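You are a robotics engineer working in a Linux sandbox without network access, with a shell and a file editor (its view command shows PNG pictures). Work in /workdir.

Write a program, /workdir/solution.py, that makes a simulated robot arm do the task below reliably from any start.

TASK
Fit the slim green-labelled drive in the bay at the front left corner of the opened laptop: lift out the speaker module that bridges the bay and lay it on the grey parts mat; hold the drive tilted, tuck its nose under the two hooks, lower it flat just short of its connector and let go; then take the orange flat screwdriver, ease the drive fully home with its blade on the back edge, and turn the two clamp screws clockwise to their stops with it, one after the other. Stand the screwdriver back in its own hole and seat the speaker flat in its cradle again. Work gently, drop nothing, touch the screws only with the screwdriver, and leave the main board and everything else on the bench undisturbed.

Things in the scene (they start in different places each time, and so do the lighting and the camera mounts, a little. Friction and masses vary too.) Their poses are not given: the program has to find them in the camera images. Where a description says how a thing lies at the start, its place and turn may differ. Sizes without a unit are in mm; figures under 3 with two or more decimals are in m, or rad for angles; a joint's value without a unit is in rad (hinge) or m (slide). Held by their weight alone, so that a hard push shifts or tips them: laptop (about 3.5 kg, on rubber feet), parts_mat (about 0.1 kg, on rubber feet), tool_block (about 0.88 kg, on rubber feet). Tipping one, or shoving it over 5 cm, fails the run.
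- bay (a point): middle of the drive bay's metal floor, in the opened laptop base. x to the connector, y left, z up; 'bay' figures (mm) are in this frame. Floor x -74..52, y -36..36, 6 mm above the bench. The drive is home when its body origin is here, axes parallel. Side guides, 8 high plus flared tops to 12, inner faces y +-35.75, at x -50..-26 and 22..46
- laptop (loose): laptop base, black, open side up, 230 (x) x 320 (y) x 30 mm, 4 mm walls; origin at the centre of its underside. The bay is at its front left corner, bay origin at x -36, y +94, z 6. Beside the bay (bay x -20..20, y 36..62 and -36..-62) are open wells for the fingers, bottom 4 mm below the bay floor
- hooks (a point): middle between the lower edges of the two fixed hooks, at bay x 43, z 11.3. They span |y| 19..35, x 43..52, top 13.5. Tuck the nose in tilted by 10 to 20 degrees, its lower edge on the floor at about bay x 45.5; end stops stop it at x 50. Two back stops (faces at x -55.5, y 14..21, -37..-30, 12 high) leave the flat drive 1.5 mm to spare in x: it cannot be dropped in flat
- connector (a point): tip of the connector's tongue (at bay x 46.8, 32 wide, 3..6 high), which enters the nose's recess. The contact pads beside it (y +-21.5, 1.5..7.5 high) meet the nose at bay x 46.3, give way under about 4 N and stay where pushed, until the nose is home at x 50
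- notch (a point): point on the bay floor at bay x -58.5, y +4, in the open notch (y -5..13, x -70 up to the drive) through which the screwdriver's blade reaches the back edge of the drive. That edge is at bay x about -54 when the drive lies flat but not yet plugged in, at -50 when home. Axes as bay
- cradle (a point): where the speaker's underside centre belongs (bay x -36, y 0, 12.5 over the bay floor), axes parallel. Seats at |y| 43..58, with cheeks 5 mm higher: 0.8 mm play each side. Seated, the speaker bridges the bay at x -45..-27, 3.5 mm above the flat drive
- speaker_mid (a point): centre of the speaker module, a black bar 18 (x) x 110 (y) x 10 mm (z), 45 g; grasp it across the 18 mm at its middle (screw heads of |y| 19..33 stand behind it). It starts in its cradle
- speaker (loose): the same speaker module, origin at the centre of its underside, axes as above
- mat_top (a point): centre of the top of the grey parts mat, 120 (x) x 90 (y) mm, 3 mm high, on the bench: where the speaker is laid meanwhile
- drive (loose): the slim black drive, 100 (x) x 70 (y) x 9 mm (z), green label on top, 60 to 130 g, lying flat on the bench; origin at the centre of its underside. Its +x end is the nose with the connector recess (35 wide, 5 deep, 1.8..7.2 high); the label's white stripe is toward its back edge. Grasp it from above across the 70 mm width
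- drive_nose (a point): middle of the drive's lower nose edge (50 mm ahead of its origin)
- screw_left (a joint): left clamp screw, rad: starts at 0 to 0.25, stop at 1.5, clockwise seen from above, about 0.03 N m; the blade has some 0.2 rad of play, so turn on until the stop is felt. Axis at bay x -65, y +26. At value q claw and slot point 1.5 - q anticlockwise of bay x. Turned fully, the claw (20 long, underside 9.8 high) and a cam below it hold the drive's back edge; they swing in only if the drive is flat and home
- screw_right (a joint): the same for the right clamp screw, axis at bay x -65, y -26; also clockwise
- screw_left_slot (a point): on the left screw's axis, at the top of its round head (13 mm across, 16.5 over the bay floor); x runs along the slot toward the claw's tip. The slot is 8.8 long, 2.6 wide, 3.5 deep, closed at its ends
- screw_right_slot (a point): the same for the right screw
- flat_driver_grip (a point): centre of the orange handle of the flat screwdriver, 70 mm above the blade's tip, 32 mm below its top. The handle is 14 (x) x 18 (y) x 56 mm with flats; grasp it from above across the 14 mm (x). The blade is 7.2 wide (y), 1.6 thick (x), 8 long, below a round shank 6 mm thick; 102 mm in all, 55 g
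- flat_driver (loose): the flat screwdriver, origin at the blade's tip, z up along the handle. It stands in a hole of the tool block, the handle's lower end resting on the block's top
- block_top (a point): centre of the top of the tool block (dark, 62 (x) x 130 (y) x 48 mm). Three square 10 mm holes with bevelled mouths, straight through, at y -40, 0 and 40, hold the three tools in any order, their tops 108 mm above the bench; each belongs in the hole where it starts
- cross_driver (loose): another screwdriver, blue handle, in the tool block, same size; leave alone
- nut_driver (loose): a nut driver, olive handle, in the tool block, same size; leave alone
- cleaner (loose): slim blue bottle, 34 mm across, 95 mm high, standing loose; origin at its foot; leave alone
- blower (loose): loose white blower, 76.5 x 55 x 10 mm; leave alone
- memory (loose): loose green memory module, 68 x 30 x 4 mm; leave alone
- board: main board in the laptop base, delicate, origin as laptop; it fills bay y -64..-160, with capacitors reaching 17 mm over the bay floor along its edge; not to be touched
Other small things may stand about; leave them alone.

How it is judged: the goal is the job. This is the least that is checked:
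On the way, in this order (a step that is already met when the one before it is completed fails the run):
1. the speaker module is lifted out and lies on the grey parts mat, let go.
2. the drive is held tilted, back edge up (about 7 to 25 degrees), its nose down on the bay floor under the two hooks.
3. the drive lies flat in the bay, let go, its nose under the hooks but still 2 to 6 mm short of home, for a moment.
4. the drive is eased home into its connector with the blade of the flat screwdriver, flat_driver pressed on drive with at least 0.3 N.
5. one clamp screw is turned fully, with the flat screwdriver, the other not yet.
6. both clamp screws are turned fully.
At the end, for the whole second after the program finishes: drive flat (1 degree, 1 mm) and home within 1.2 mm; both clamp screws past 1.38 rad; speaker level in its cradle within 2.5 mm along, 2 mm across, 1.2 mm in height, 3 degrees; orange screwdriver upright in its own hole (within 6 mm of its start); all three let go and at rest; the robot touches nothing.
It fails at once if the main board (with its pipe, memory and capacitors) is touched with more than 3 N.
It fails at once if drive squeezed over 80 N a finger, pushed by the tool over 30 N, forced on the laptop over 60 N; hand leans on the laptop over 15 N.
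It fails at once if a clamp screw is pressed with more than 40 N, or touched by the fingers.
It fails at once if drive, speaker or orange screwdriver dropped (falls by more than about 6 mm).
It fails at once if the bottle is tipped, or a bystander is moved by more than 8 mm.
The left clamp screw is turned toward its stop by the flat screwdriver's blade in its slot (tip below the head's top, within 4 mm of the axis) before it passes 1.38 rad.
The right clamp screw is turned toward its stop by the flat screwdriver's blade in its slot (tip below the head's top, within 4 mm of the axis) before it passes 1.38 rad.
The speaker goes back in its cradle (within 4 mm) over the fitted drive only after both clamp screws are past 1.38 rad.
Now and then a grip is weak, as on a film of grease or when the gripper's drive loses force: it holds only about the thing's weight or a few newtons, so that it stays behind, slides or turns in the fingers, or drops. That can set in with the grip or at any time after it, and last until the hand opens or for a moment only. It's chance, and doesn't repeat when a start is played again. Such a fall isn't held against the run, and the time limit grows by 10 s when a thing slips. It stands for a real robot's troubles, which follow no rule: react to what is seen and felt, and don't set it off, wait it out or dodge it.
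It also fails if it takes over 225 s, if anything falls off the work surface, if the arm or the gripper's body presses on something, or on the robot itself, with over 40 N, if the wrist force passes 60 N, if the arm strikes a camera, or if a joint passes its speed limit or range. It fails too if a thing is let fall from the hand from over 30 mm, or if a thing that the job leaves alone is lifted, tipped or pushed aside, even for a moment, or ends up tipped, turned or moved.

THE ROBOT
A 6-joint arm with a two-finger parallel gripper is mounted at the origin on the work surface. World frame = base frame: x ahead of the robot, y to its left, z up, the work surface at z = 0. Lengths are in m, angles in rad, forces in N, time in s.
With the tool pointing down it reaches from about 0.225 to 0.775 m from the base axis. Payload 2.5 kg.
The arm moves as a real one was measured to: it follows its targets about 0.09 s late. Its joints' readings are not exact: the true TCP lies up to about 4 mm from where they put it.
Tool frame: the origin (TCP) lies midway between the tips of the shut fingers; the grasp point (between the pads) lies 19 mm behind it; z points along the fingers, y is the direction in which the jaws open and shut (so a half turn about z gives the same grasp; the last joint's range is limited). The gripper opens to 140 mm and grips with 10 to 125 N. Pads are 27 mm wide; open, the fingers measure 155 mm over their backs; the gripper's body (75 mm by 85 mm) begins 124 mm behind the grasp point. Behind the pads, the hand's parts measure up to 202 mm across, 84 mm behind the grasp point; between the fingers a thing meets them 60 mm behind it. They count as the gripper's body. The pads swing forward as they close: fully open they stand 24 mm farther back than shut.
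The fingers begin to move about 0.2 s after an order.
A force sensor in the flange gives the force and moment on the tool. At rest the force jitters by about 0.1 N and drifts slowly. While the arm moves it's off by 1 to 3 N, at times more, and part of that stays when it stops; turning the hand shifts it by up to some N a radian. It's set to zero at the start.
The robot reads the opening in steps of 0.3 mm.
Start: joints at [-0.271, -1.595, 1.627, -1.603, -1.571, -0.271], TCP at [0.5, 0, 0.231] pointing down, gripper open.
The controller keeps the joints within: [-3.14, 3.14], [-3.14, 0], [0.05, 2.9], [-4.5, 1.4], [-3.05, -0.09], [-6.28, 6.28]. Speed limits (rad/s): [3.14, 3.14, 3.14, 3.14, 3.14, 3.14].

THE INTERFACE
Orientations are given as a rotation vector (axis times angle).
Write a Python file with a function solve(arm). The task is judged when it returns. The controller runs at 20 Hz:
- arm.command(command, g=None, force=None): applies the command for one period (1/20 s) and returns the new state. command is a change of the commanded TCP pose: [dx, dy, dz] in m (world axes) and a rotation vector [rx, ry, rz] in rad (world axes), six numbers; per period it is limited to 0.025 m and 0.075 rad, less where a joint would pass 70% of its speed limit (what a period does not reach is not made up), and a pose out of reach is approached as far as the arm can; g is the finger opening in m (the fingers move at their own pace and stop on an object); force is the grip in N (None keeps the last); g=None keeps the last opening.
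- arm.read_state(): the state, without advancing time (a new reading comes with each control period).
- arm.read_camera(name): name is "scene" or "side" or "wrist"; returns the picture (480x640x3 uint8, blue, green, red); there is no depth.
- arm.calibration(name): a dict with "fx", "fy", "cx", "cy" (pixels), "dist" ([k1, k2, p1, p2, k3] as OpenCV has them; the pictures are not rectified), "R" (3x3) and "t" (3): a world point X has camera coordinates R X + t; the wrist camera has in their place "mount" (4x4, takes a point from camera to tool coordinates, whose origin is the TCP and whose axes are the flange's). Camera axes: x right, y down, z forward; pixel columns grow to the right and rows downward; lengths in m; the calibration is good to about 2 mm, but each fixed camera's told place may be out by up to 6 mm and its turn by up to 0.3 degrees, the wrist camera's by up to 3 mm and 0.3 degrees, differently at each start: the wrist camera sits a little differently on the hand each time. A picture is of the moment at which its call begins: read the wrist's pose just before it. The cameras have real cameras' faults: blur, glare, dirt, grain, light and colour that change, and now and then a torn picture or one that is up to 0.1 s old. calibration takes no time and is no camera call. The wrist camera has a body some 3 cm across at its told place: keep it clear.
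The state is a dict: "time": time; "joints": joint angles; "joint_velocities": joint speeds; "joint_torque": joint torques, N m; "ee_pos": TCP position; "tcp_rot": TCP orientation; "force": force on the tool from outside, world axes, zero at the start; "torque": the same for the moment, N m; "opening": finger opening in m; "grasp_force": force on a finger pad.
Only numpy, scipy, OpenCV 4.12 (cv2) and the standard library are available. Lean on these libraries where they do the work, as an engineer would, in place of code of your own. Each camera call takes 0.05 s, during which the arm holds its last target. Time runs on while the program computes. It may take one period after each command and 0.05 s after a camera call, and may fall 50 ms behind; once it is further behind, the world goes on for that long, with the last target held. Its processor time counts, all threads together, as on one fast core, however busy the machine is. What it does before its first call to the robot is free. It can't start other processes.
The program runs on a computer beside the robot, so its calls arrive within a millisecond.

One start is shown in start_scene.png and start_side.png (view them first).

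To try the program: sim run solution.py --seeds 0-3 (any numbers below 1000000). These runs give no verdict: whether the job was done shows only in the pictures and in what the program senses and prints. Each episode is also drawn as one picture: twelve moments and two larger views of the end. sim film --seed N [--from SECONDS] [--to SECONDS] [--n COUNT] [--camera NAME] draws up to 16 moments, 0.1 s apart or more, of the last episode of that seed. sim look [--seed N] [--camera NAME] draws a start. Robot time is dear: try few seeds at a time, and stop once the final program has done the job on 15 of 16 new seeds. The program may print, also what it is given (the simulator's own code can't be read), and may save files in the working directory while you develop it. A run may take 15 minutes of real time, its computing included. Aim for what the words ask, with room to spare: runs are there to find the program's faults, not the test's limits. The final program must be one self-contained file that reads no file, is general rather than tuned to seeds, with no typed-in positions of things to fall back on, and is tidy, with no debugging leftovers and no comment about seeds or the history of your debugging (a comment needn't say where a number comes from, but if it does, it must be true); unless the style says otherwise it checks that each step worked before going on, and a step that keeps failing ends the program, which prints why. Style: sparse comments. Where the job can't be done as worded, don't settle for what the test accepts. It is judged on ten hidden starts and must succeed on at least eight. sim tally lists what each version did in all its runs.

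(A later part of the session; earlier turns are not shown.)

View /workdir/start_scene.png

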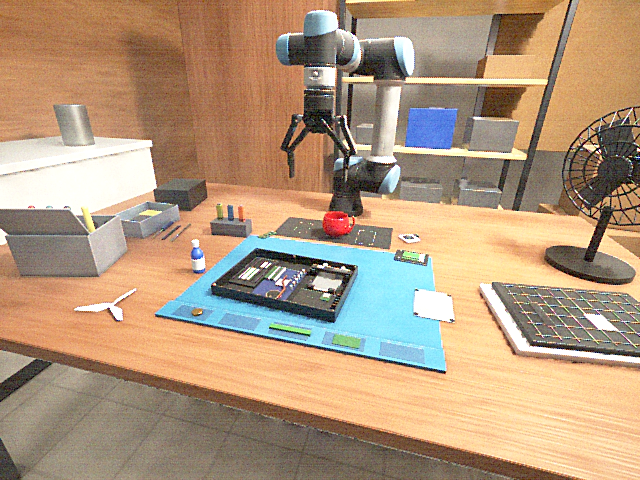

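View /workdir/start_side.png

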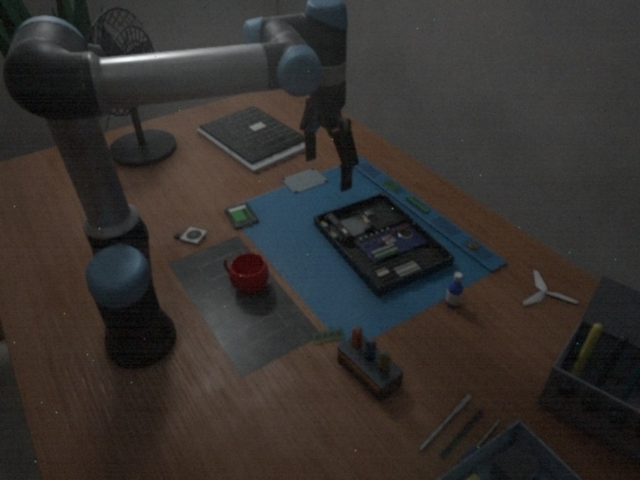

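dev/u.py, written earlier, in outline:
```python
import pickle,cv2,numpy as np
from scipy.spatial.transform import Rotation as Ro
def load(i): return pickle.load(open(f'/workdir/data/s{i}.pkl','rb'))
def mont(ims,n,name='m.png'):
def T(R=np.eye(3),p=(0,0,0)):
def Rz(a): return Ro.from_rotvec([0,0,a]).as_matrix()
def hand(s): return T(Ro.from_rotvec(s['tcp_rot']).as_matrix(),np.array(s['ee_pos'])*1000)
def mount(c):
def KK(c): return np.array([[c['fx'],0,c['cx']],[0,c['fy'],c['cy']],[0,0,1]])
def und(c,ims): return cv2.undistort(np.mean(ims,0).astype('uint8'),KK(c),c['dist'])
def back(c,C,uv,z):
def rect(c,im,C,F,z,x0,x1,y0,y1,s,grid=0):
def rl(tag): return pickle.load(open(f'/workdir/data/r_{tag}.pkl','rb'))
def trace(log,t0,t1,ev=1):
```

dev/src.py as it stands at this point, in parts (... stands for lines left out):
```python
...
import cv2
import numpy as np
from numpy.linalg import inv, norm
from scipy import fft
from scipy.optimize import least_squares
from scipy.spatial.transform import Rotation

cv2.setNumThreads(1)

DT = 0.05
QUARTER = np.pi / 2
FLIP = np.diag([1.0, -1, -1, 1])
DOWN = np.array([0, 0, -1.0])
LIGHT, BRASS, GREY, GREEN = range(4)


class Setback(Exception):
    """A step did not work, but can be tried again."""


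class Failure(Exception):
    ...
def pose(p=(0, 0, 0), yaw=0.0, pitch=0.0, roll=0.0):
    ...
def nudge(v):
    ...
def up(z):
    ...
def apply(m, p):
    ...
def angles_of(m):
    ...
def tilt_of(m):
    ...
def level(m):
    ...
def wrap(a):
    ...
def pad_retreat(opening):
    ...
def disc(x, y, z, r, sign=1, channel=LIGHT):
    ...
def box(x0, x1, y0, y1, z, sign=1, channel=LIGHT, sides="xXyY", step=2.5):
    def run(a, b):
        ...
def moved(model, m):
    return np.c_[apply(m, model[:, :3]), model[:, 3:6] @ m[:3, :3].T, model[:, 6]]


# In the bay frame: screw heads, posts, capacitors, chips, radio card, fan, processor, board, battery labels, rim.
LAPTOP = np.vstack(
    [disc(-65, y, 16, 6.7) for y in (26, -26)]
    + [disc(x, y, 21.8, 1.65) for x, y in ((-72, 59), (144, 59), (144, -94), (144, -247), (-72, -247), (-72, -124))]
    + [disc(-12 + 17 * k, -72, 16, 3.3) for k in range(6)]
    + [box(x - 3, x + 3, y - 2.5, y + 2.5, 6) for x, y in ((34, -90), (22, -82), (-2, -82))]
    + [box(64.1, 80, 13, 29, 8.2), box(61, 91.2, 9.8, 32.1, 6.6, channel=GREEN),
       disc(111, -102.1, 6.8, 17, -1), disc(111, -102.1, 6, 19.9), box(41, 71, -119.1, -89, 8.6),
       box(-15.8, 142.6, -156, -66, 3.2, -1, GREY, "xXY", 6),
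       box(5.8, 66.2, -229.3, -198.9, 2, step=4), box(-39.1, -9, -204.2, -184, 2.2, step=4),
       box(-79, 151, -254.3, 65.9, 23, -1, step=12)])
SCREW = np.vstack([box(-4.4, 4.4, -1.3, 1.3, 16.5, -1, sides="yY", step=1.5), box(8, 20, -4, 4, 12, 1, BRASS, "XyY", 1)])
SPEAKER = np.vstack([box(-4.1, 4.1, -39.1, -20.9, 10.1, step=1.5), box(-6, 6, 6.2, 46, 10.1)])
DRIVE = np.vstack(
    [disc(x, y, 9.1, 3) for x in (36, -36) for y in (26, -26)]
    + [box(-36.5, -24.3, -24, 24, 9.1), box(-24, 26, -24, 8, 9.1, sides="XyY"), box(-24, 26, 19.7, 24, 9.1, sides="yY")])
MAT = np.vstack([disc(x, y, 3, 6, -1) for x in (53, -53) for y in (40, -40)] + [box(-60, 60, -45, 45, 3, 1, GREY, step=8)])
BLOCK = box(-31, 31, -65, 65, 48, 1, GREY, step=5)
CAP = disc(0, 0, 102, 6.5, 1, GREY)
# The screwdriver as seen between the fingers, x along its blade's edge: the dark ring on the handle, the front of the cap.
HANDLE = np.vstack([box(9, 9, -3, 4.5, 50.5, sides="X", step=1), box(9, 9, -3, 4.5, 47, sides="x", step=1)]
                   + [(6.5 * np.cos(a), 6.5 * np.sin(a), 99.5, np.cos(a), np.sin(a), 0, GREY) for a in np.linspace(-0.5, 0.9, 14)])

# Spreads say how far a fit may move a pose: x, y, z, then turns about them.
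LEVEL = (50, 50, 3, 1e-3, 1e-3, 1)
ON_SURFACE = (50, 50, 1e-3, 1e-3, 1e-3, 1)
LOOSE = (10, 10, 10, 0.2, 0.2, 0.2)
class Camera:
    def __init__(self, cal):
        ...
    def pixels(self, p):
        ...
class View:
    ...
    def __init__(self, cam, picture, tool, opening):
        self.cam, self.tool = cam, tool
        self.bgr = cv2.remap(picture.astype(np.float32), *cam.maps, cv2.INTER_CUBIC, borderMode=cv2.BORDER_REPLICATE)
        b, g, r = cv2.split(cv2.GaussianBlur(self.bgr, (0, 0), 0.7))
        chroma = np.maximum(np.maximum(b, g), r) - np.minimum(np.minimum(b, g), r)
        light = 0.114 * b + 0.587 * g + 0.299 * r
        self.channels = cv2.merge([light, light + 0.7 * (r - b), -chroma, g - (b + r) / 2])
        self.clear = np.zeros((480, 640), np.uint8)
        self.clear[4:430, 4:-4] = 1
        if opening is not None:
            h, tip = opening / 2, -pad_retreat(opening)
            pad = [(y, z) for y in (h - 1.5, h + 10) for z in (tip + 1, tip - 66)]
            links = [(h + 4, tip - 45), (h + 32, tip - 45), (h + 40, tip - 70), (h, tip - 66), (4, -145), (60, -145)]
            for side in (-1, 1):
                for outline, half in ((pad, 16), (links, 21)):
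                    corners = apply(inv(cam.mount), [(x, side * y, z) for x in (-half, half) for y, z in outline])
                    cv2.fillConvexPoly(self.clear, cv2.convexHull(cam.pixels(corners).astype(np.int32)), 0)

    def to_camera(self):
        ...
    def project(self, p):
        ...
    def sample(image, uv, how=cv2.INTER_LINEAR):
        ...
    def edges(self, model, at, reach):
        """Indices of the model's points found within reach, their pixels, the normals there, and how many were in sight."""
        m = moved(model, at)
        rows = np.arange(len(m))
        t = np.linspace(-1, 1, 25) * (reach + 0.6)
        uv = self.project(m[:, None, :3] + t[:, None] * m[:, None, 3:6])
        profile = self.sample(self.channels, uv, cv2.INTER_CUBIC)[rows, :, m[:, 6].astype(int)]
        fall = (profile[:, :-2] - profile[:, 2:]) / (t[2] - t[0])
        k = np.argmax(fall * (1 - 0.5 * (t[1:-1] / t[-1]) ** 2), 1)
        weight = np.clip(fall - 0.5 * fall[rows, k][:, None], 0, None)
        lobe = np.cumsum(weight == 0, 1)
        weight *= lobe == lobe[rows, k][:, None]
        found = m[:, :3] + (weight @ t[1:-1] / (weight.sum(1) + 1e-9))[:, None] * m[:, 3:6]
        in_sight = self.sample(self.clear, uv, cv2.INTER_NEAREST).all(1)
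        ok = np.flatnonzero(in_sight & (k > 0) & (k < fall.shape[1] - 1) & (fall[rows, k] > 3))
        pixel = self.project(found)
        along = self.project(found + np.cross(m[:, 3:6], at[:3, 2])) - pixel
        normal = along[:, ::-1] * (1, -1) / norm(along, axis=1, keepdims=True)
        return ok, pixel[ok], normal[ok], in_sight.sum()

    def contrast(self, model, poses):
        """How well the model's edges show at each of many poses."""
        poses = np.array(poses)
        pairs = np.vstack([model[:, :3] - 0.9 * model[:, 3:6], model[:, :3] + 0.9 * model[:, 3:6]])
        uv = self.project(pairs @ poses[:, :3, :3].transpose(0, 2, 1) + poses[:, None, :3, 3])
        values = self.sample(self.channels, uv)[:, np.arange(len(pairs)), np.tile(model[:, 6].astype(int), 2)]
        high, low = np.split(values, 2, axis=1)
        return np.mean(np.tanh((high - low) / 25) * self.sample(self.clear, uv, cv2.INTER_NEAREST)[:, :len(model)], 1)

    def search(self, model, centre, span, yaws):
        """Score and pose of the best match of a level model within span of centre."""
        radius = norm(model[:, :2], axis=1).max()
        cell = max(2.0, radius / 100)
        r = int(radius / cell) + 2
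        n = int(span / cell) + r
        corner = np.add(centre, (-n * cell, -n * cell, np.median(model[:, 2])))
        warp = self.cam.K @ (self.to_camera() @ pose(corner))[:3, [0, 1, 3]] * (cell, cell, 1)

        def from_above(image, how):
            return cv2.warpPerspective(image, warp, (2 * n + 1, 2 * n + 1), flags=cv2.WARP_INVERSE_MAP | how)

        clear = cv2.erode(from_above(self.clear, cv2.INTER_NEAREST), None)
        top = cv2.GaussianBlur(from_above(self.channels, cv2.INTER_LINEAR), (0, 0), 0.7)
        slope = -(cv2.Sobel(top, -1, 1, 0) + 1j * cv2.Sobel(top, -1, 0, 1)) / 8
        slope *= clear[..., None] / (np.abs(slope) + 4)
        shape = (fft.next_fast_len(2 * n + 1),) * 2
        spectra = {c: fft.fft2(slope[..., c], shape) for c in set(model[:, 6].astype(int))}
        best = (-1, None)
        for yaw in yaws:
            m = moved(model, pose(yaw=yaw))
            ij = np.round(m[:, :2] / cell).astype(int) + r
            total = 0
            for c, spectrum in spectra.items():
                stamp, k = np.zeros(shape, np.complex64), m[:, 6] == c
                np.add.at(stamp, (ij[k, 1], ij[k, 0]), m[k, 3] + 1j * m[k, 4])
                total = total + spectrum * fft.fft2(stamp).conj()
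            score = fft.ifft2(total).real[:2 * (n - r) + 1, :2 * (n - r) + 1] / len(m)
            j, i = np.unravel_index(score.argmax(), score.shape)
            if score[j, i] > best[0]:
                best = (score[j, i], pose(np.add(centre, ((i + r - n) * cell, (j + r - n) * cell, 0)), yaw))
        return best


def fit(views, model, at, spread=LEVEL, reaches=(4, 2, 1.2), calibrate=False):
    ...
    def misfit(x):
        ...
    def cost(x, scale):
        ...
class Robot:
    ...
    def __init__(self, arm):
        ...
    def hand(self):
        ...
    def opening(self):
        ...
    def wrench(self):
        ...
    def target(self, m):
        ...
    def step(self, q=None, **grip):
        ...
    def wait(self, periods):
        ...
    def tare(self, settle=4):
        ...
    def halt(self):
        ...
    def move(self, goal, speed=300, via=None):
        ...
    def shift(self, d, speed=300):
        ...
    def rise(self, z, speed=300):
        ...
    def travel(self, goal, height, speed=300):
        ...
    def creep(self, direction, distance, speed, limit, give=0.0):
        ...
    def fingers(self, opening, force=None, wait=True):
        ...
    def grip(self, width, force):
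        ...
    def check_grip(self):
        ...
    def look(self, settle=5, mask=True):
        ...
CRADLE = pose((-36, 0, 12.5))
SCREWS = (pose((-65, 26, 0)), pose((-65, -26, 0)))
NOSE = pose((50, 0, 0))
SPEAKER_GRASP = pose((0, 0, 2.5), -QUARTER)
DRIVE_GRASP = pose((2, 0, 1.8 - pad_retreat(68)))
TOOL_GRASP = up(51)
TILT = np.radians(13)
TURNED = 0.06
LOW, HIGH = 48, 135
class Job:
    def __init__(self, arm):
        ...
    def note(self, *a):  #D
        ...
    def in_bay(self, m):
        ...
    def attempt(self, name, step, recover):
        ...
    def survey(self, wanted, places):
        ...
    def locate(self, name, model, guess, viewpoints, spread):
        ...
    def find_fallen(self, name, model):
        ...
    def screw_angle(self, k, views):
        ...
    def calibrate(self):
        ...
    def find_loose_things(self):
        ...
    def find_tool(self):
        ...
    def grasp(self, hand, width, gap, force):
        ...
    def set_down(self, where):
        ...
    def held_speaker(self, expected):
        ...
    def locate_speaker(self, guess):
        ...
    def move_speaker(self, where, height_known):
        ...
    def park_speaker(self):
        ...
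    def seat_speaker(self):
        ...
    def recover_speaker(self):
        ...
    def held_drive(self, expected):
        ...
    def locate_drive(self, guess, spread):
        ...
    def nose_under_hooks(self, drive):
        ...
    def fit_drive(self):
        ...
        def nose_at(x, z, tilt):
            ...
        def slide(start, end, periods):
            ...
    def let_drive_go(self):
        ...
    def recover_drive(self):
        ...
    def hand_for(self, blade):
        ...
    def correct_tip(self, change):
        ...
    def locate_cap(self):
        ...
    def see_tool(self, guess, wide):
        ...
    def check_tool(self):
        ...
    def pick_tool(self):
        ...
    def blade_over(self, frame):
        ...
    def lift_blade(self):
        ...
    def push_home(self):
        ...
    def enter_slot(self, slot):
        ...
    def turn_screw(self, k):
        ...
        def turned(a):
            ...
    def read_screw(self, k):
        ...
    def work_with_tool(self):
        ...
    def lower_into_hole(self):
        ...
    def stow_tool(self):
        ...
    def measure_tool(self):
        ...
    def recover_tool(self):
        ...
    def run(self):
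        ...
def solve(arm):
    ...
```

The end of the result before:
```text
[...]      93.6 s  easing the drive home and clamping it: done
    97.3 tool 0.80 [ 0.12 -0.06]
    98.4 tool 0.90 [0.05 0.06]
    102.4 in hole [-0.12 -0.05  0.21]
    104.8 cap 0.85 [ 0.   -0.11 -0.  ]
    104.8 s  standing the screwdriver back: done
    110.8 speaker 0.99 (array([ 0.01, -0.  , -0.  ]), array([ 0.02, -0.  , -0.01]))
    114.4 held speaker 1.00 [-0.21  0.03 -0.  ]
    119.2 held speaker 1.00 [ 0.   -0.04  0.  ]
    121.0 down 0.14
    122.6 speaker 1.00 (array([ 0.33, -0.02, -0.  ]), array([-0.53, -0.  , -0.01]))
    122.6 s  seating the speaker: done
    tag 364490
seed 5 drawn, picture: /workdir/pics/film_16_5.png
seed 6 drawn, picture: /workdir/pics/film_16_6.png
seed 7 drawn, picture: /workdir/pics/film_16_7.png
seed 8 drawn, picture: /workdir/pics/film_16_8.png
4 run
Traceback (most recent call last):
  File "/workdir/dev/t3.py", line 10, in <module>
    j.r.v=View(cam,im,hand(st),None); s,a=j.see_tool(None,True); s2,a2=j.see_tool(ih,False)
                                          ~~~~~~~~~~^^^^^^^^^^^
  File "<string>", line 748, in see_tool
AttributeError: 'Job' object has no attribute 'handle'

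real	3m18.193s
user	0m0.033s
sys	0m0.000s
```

```bash
cd /workdir/dev; cat > h.py <<'E'
from u import rl,mont,hand,plot,trace
exec(open('/workdir/dev/src.py').read())
np.set_printoptions(precision=2,suppress=True,linewidth=160)
def views(tag,t0=0,t1=999,mask=True):
    c,log,ims,N=rl(tag); cam=Camera(c); cam.mount=N['mount']; o=[]
    for n,st,im in ims:
        if t0<=st['time']<=t1:
            v=View(cam,im,hand(st),st['opening']*1000 if mask else None); v.t=st['time']; o.append(v)
    return o,N
def u8(a): return np.clip(a,0,255).astype('uint8')
def draw(v,model,at,im=None,s=1,o=(0,0)):
    im=u8(v.bgr) if im is None else im
    for p in v.project(apply(at,model[:,:3])): cv2.circle(im,tuple(np.round((p-o+.5)*s-.5).astype(int).tolist()),int(s>1),(0,255,0),-1)
    return im
E
python3 - <<'E'
from h import *
V,N=views('373742',48,57); mont([u8(v.bgr) for v in V[:4]]+[u8(-V[k].channels[...,2]*2) for k in(0,1)],2,'m2.png')
o=[]
for tag,ts in(('409844',(60.1,61,65.4,66.4,75.2,83.4,)),('364490',(61.5,67.4,83.1,92.8,97.2,98.3))):
  for t in ts:
    v=views(tag,t-.25,t+.05)[0][0]
    a=cv2.resize(u8(v.bgr[255:335,240:300]*1.3),None,fx=5,fy=5,interpolation=cv2.INTER_CUBIC)
    o.append(draw(v,HANDLE[::3],v.tool@FLIP@inv(TOOL_GRASP),a,5,(240,255)))
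G=[]
for tag,ts in(('409844',(82,142.8)),('364490',(81.9,91.6)),('109833',(81,90.7))):
  c,log,ims,N=rl(tag)
  for t in ts:
    L=[s for s,_ in log if t-5<s['time']<t+1.3]; im=np.full((400,300,3),255,'uint8')
    a=np.array([angles_of(inv(N['bay'])@hand(s)@FLIP)[0] for s in L]); z=np.array([s['torque'][2] for s in L]); z-=z[:8].mean()
    im[300]=0; im[300-60]=200; im[:,int((1.5+.45)*125)]=200
    cv2.polylines(im,[np.c_[(1.5-a)*125,300-z*1200].astype('int32')],False,(255,0,0),1,16); G.append(im)
mont(o+G,6)
E
```

View /workdir/m.png

View /workdir/m2.png

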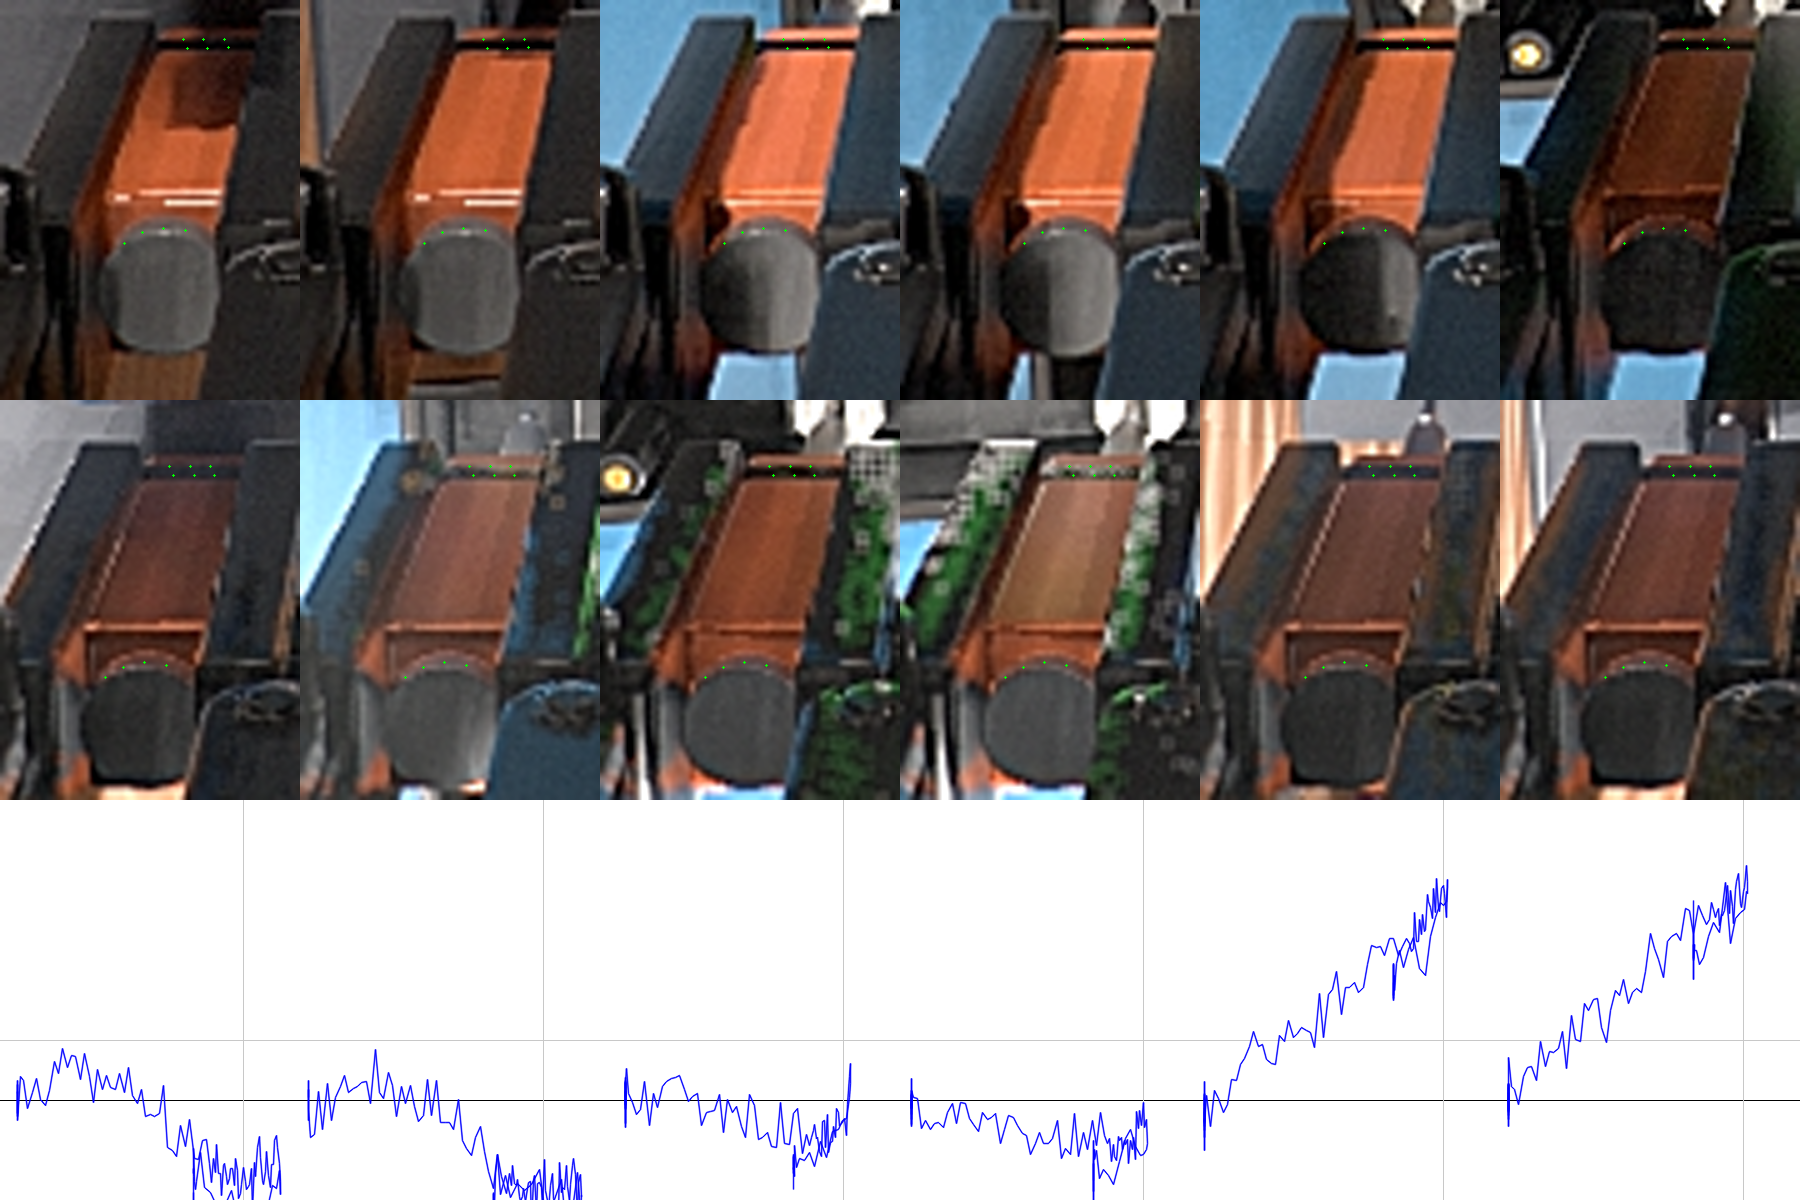

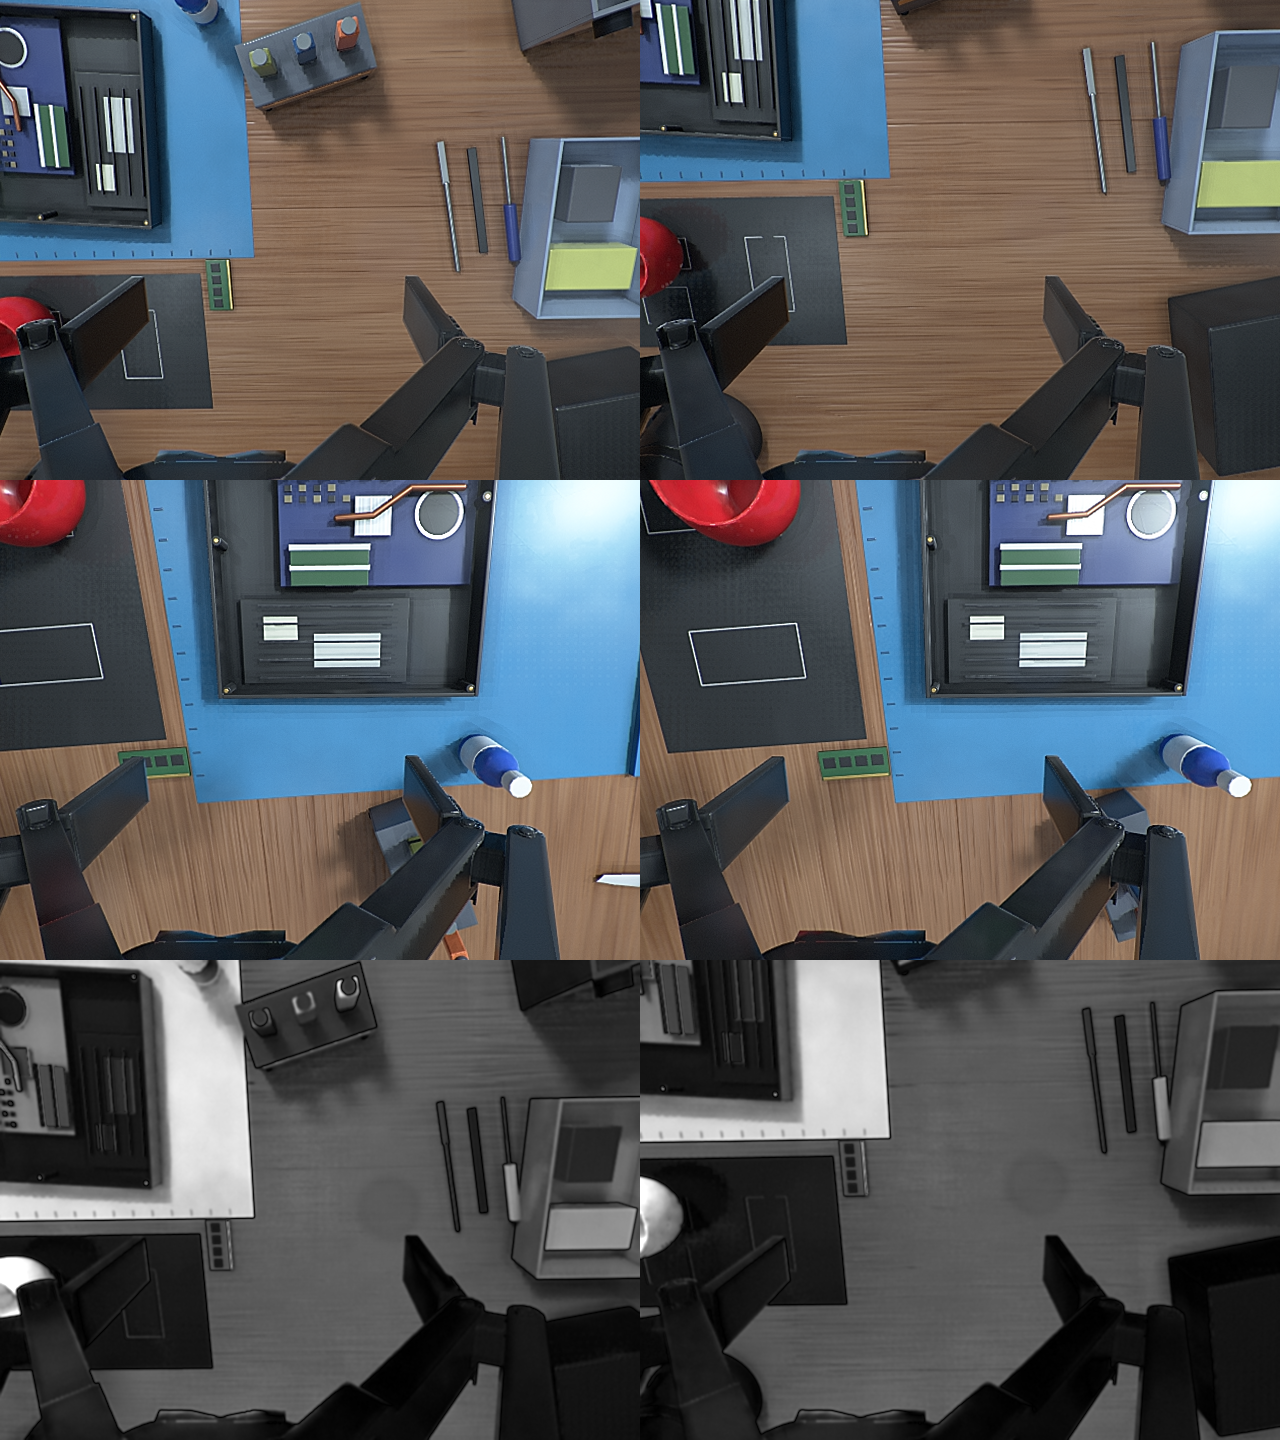

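```bash
cd /workdir/dev; cat > ed.py <<'E'
s=open('/workdir/dev/src.py').read()
def R(a,b):
    global s
    assert s.count(a)>=1,a
    s=s.replace(a,b)
def between(a,b,new):
    global s
    i=s.index(a); j=s.index(b,i); s=s[:i]+new+s[j:]
def save(): open('/workdir/dev/src.py','w').write(s)
E
python3 - <<'E'
exec(open('ed.py').read())
R("LIGHT, BRASS, GREY, GREEN = range(4)","LIGHT, BRASS, WARM, GREEN = range(4)\nEITHER = 4  # added to a channel: the edge may rise or fall")
R("        chroma = np.maximum(np.maximum(b, g), r) - np.minimum(np.minimum(b, g), r)\n","")
R("-chroma, g","r - b, g")
R("3.2, -1, GREY,","3.2, -1, WARM,")
R("3, 1, GREY, step=8","3, 1, WARM + EITHER, step=8")
R("48, 1, GREY, step=5","48, 1, WARM + EITHER, step=5")
R("CAP = disc(0, 0, 102, 6.5, 1, GREY)","CAP = disc(0, 0, 102, 6.5, -1, WARM)")
between("# The screwdriver as seen","# Spreads",'''# The screwdriver as seen between the fingers, x along its blade's edge: the handle's dark ring, the cap's front and back.
HANDLE = np.vstack(
    [box(9, 9, -3, 4.5, 50.5, 1, WARM, "X", 0.7), box(9, 9, -3, 4.5, 47, 1, WARM, "x", 0.7)]
    + [(6.5 * np.cos(a), 6.5 * np.sin(a), 100, -np.cos(a), -np.sin(a), 0, WARM) for a in np.linspace(-0.5, 0.9, 8)]
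    + [(6.5 * np.cos(a), 6.5 * np.sin(a), 102, np.cos(a), np.sin(a), 0, LIGHT + EITHER) for a in np.linspace(2.5, 3.5, 12)])
RING = np.array([9, 0, 49])

''')
R("[rows, :, m[:, 6].astype(int)]","[rows, :, m[:, 6].astype(int) % EITHER]")
R("        k = np.argmax(fall *","        fall = np.where(m[:, 6:] >= EITHER, np.abs(fall), fall)\n        k = np.argmax(fall *")
R("np.tile(model[:, 6].astype(int), 2)]","np.tile(model[:, 6].astype(int) % EITHER, 2)]")
R("        return np.mean(np.tanh((high - low) / 25) *","        fall = np.where(model[:, 6] >= EITHER, np.abs(high - low), high - low)\n        return np.mean(np.tanh(fall / 25) *")
R("        spectra = {c: fft.fft2(slope[..., c], shape) for c in set(model[:, 6].astype(int))}",
'''
        def signed_if(c, direction):
            return direction if c < EITHER else direction ** 2 / (np.abs(direction) + 1e-6)

        spectra = {c: fft.fft2(signed_if(c, slope[..., c % EITHER]), shape) for c in set(model[:, 6].astype(int))}''')
R("m[k, 3] + 1j * m[k, 4])","signed_if(c, m[k, 3] + 1j * m[k, 4]))")
save()
E
cat > t5.py <<'E'
from h import *
import glob,os
for f in sorted(glob.glob('../data/r_*'),key=os.path.getmtime):
    tag=f[-10:-4]
    try: V,N=views(tag)
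    except Exception as e: continue
    for v in V:
        x,y,z=v.tool[:3,3]
        if abs(z-250)<1:
            for nm,m,yaws in([('blk',BLOCK,np.arange(-90,90,4))] if y<0 else [('mat',MAT,np.arange(-90,90,5))]):
                sc,at=v.search(m,(x+50,y,0),250,np.radians(yaws)); at,q=fit([v],m,at); print(tag,nm,'%.2f %.2f'%(sc,q),at[:3,3])
    V,N=views(tag,mask=False); j=Job.__new__(Job); j.handle=HANDLE
    class Rr:
        def look(s,*a,**k): return s.v
        def hand(s): return s.v.tool@FLIP
    j.r=Rr(); o=[]
    c,log,ims,N=rl(tag)
    for v,(n,st,im) in zip(V,ims):
        if abs(st['opening']*1000-12.8)<.5:
            j.r.v=v; s2,a2=j.see_tool(inv(TOOL_GRASP),False); s,a=j.see_tool(None,True)
            print('   ',round(v.t),apply(TOOL_GRASP@s2,[(0,0,49),(0,0,100)])[:,0],round(a2,2),'|',s[[0,2],3],np.degrees(angles_of(s))[1].round(1),round(a,2))
E
python3 t5.py
```

```text
403431 mat 0.84 1.00 [497.7  371.81  -0.24]
403431 mat 0.47 0.93 [498.05 371.29   0.2 ]
403431 mat 0.83 1.00 [497.81 372.03  -0.84]
039413 mat 0.71 1.00 [581.55 326.9    0.19]
039413 blk 0.80 0.99 [ 455.33 -338.8     0.25]
    52 [-0.65 -0.15] 0.86 | [ -1.02 -50.65] 0.6 0.83
    54 [-0.63 -0.1 ] 0.9 | [ -1.01 -50.74] 0.6 0.9
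    58 [-0.68 -0.22] 0.9 | [ -0.99 -50.61] 0.6 0.88
    65 [-0.71 -0.48] 0.88 | [ -0.82 -50.15] 0.5 0.86
    77 [-0.71 -0.37] 0.83 | [ -0.87 -50.22] 0.5 0.79
    89 [-0.69 -0.53] 0.83 | [ -0.61 -49.93] 0.3 0.81
    93 [-0.64 -0.07] 0.9 | [ -1.06 -50.84] 0.6 0.9
321639 blk 0.86 1.00 [ 532.77 -426.12    1.07]
    53 [0.05 1.35] 0.86 | [ -1.57 -52.67] 1.3 0.86
    60 [ 0.61 -1.47] 0.6 | [ -3.06 -45.25] 2.3 0.81
    62 [0.2  1.21] 0.55 | [  5.82 -57.41] -4.6 0.83
    64 [-0.68 -1.49] 0.67 | [ -3.8  -59.24] 3.4 0.64
    72 [0.23 1.3 ] 0.88 | [ -1.13 -52.23] 1.1 0.88
    74 [0.27 1.16] 0.76 | [ -0.85 -52.11] 0.8 0.69
    78 [0.14 1.26] 0.71 | [  5.49 -57.17] -4.3 0.64
    93 [1.57 1.28] 0.98 | [  6.21 -57.64] -4.9 0.71
    106 [1.57 1.27] 0.98 | [  6.24 -57.64] -4.9 0.74
    119 [1.61 1.27] 0.95 | [  6.21 -57.64] -4.9 0.62
    123 [0.38 1.16] 0.74 | [ -0.9  -51.89] 0.9 0.88
373742 mat 0.48 0.99 [615.81 341.28   0.25]
373742 blk 0.74 0.97 [ 586.1  -353.38    1.16]
373742 blk 0.52 0.37 [ 427.07 -537.24   -1.3 ]
364490 mat 0.77 1.00 [317.7  351.78  -1.65]
364490 blk 0.78 0.96 [ 467.77 -348.46    0.96]
    61 [-0.07  0.67] 0.74 | [ -0.8  -52.01] 0.5 0.79
    62 [-0.14  0.65] 0.79 | [ -0.95 -52.01] 0.6 0.83
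    66 [-0.25  0.62] 0.79 | [ -1.11 -51.65] 0.8 0.79
    67 [-0.34  0.43] 0.98 | [ -1.1  -51.36] 0.8 0.98
    74 [-0.3   0.33] 0.95 | [ -0.94 -51.43] 0.6 0.93
    75 [-0.23  0.3 ] 0.9 | [ -0.76 -51.52] 0.5 0.9
    76 [-0.22  0.62] 0.9 | [ -1.08 -52.01] 0.7 0.9
    83 [-0.23  0.79] 0.95 | [ -1.31 -51.85] 0.9 1.0
    84 [-0.25  0.8 ] 0.95 | [ -1.35 -51.78] 1.0 1.0
    86 [-0.2   0.32] 0.83 | [ -0.82 -51.96] 0.4 0.88
    93 [-0.21  0.77] 0.93 | [ -1.26 -51.98] 0.9 1.0
    93 [-0.24  0.77] 0.95 | [ -1.3  -51.93] 0.9 1.0
    97 [-0.33 -0.1 ] 0.62 | [ -0.47 -50.66] 0.3 0.6
    98 [-0.19  0.42] 0.81 | [ -0.93 -51.82] 0.6 0.88
109833 mat 0.78 1.00 [343.14 277.67  -1.68]
109833 blk 0.78 0.95 [ 486.79 -426.43    1.21]
    60 [-0.31  0.66] 0.79 | [ -1.3  -51.77] 0.9 0.76
    61 [-0.34  0.64] 0.83 | [ -1.33 -51.69] 0.9 0.83
    65 [-0.37  0.04] 0.76 | [ -0.84 -51.51] 0.4 0.79
    66 [-0.38  0.09] 0.86 | [ -0.82 -50.96] 0.5 0.86
    73 [-0.42  0.08] 0.81 | [ -0.94 -51.17] 0.6 0.79
    74 [-0.39  0.  ] 0.83 | [ -0.71 -50.94] 0.4 0.83
    75 [-0.39  0.17] 0.79 | [ -0.99 -51.51] 0.5 0.79
    82 [-0.39  0.51] 0.86 | [ -1.35 -51.64] 0.9 0.83
    83 [-0.32  0.35] 0.9 | [ -1.08 -51.88] 0.6 0.95
    85 [-0.37  0.26] 0.76 | [ -1.13 -51.64] 0.7 0.86
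    92 [-0.34  0.39] 0.83 | [ -1.16 -51.71] 0.7 0.86
    93 [-0.33  0.14] 0.76 | [ -0.87 -51.72] 0.4 0.79
    97 [-0.37  0.68] 0.79 | [ -1.43 -51.65] 1.0 0.79
    98 [-0.39  0.74] 0.79 | [ -1.53 -51.56] 1.1 0.79
409844 mat 0.73 0.99 [369.69 319.14  -0.92]
409844 blk 0.70 0.99 [ 469.   -425.15    0.2 ]
    60 [-0.22  1.22] 0.95 | [ -1.77 -51.55] 1.6 0.98
    61 [-0.18  1.01] 0.81 | [ -2.04 -50.78] 1.8 0.74
    65 [-0.29  0.55] 0.81 | [ -1.14 -51.09] 0.9 0.81
    66 [-0.3   0.65] 0.79 | [ -1.32 -51.17] 1.1 0.81
    73 [-0.33  0.77] 0.79 | [ -1.46 -51.17] 1.2 0.79
    74 [-0.3   0.79] 0.79 | [ -1.44 -51.09] 1.3 0.79
    75 [-0.29  0.61] 0.83 | [ -1.2  -51.32] 0.9 0.83
    83 [-0.24  0.41] 0.98 | [ -0.98 -51.86] 0.6 0.95
    84 [-0.25  0.36] 0.98 | [ -0.96 -51.87] 0.6 0.98
    86 [-0.27  0.4 ] 0.98 | [ -1.04 -51.8 ] 0.6 0.95
    88 [ 1.35 -1.93] 0.67 | [ -1.68 -46.43] 1.3 0.9
    89 [ 1.38 -1.91] 0.74 | [ -1.61 -46.65] 1.2 0.88
    89 [ 1.41 -1.93] 0.67 | [ -1.57 -46.51] 1.2 0.9
    90 [ 1.36 -1.9 ] 0.67 | [ -1.59 -46.51] 1.2 0.9
    92 [ 1.52 -1.97] 0.62 | [ -1.66 -46.38] 1.3 0.83
    95 [ 1.53 -1.97] 0.69 | [ -1.6  -46.43] 1.2 0.81
    96 [ 1.5  -1.95] 0.69 | [ -1.68 -46.19] 1.4 0.83
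    116 [-0.23  0.98] 0.79 | [ -1.52 -51.72] 1.2 0.79
    117 [-0.22  0.99] 0.79 | [ -1.52 -51.75] 1.2 0.79
    117 [-0.22  0.98] 0.79 | [ -1.52 -51.76] 1.2 0.79
    132 [-0.18  0.96] 0.79 | [ -1.43 -51.82] 1.1 0.79
    133 [-0.23  0.98] 0.79 | [ -1.52 -51.76] 1.2 0.79
    135 [-0.23  0.78] 0.79 | [ -1.28 -51.49] 1.0 0.79
    136 [-0.18  0.78] 0.79 | [ -1.18 -51.58] 1.0 0.79
    136 [-0.18  0.78] 0.81 | [ -1.19 -51.56] 1.0 0.79
    144 [-0.12  0.69] 0.79 | [ -0.97 -52.41] 0.5 0.88
```

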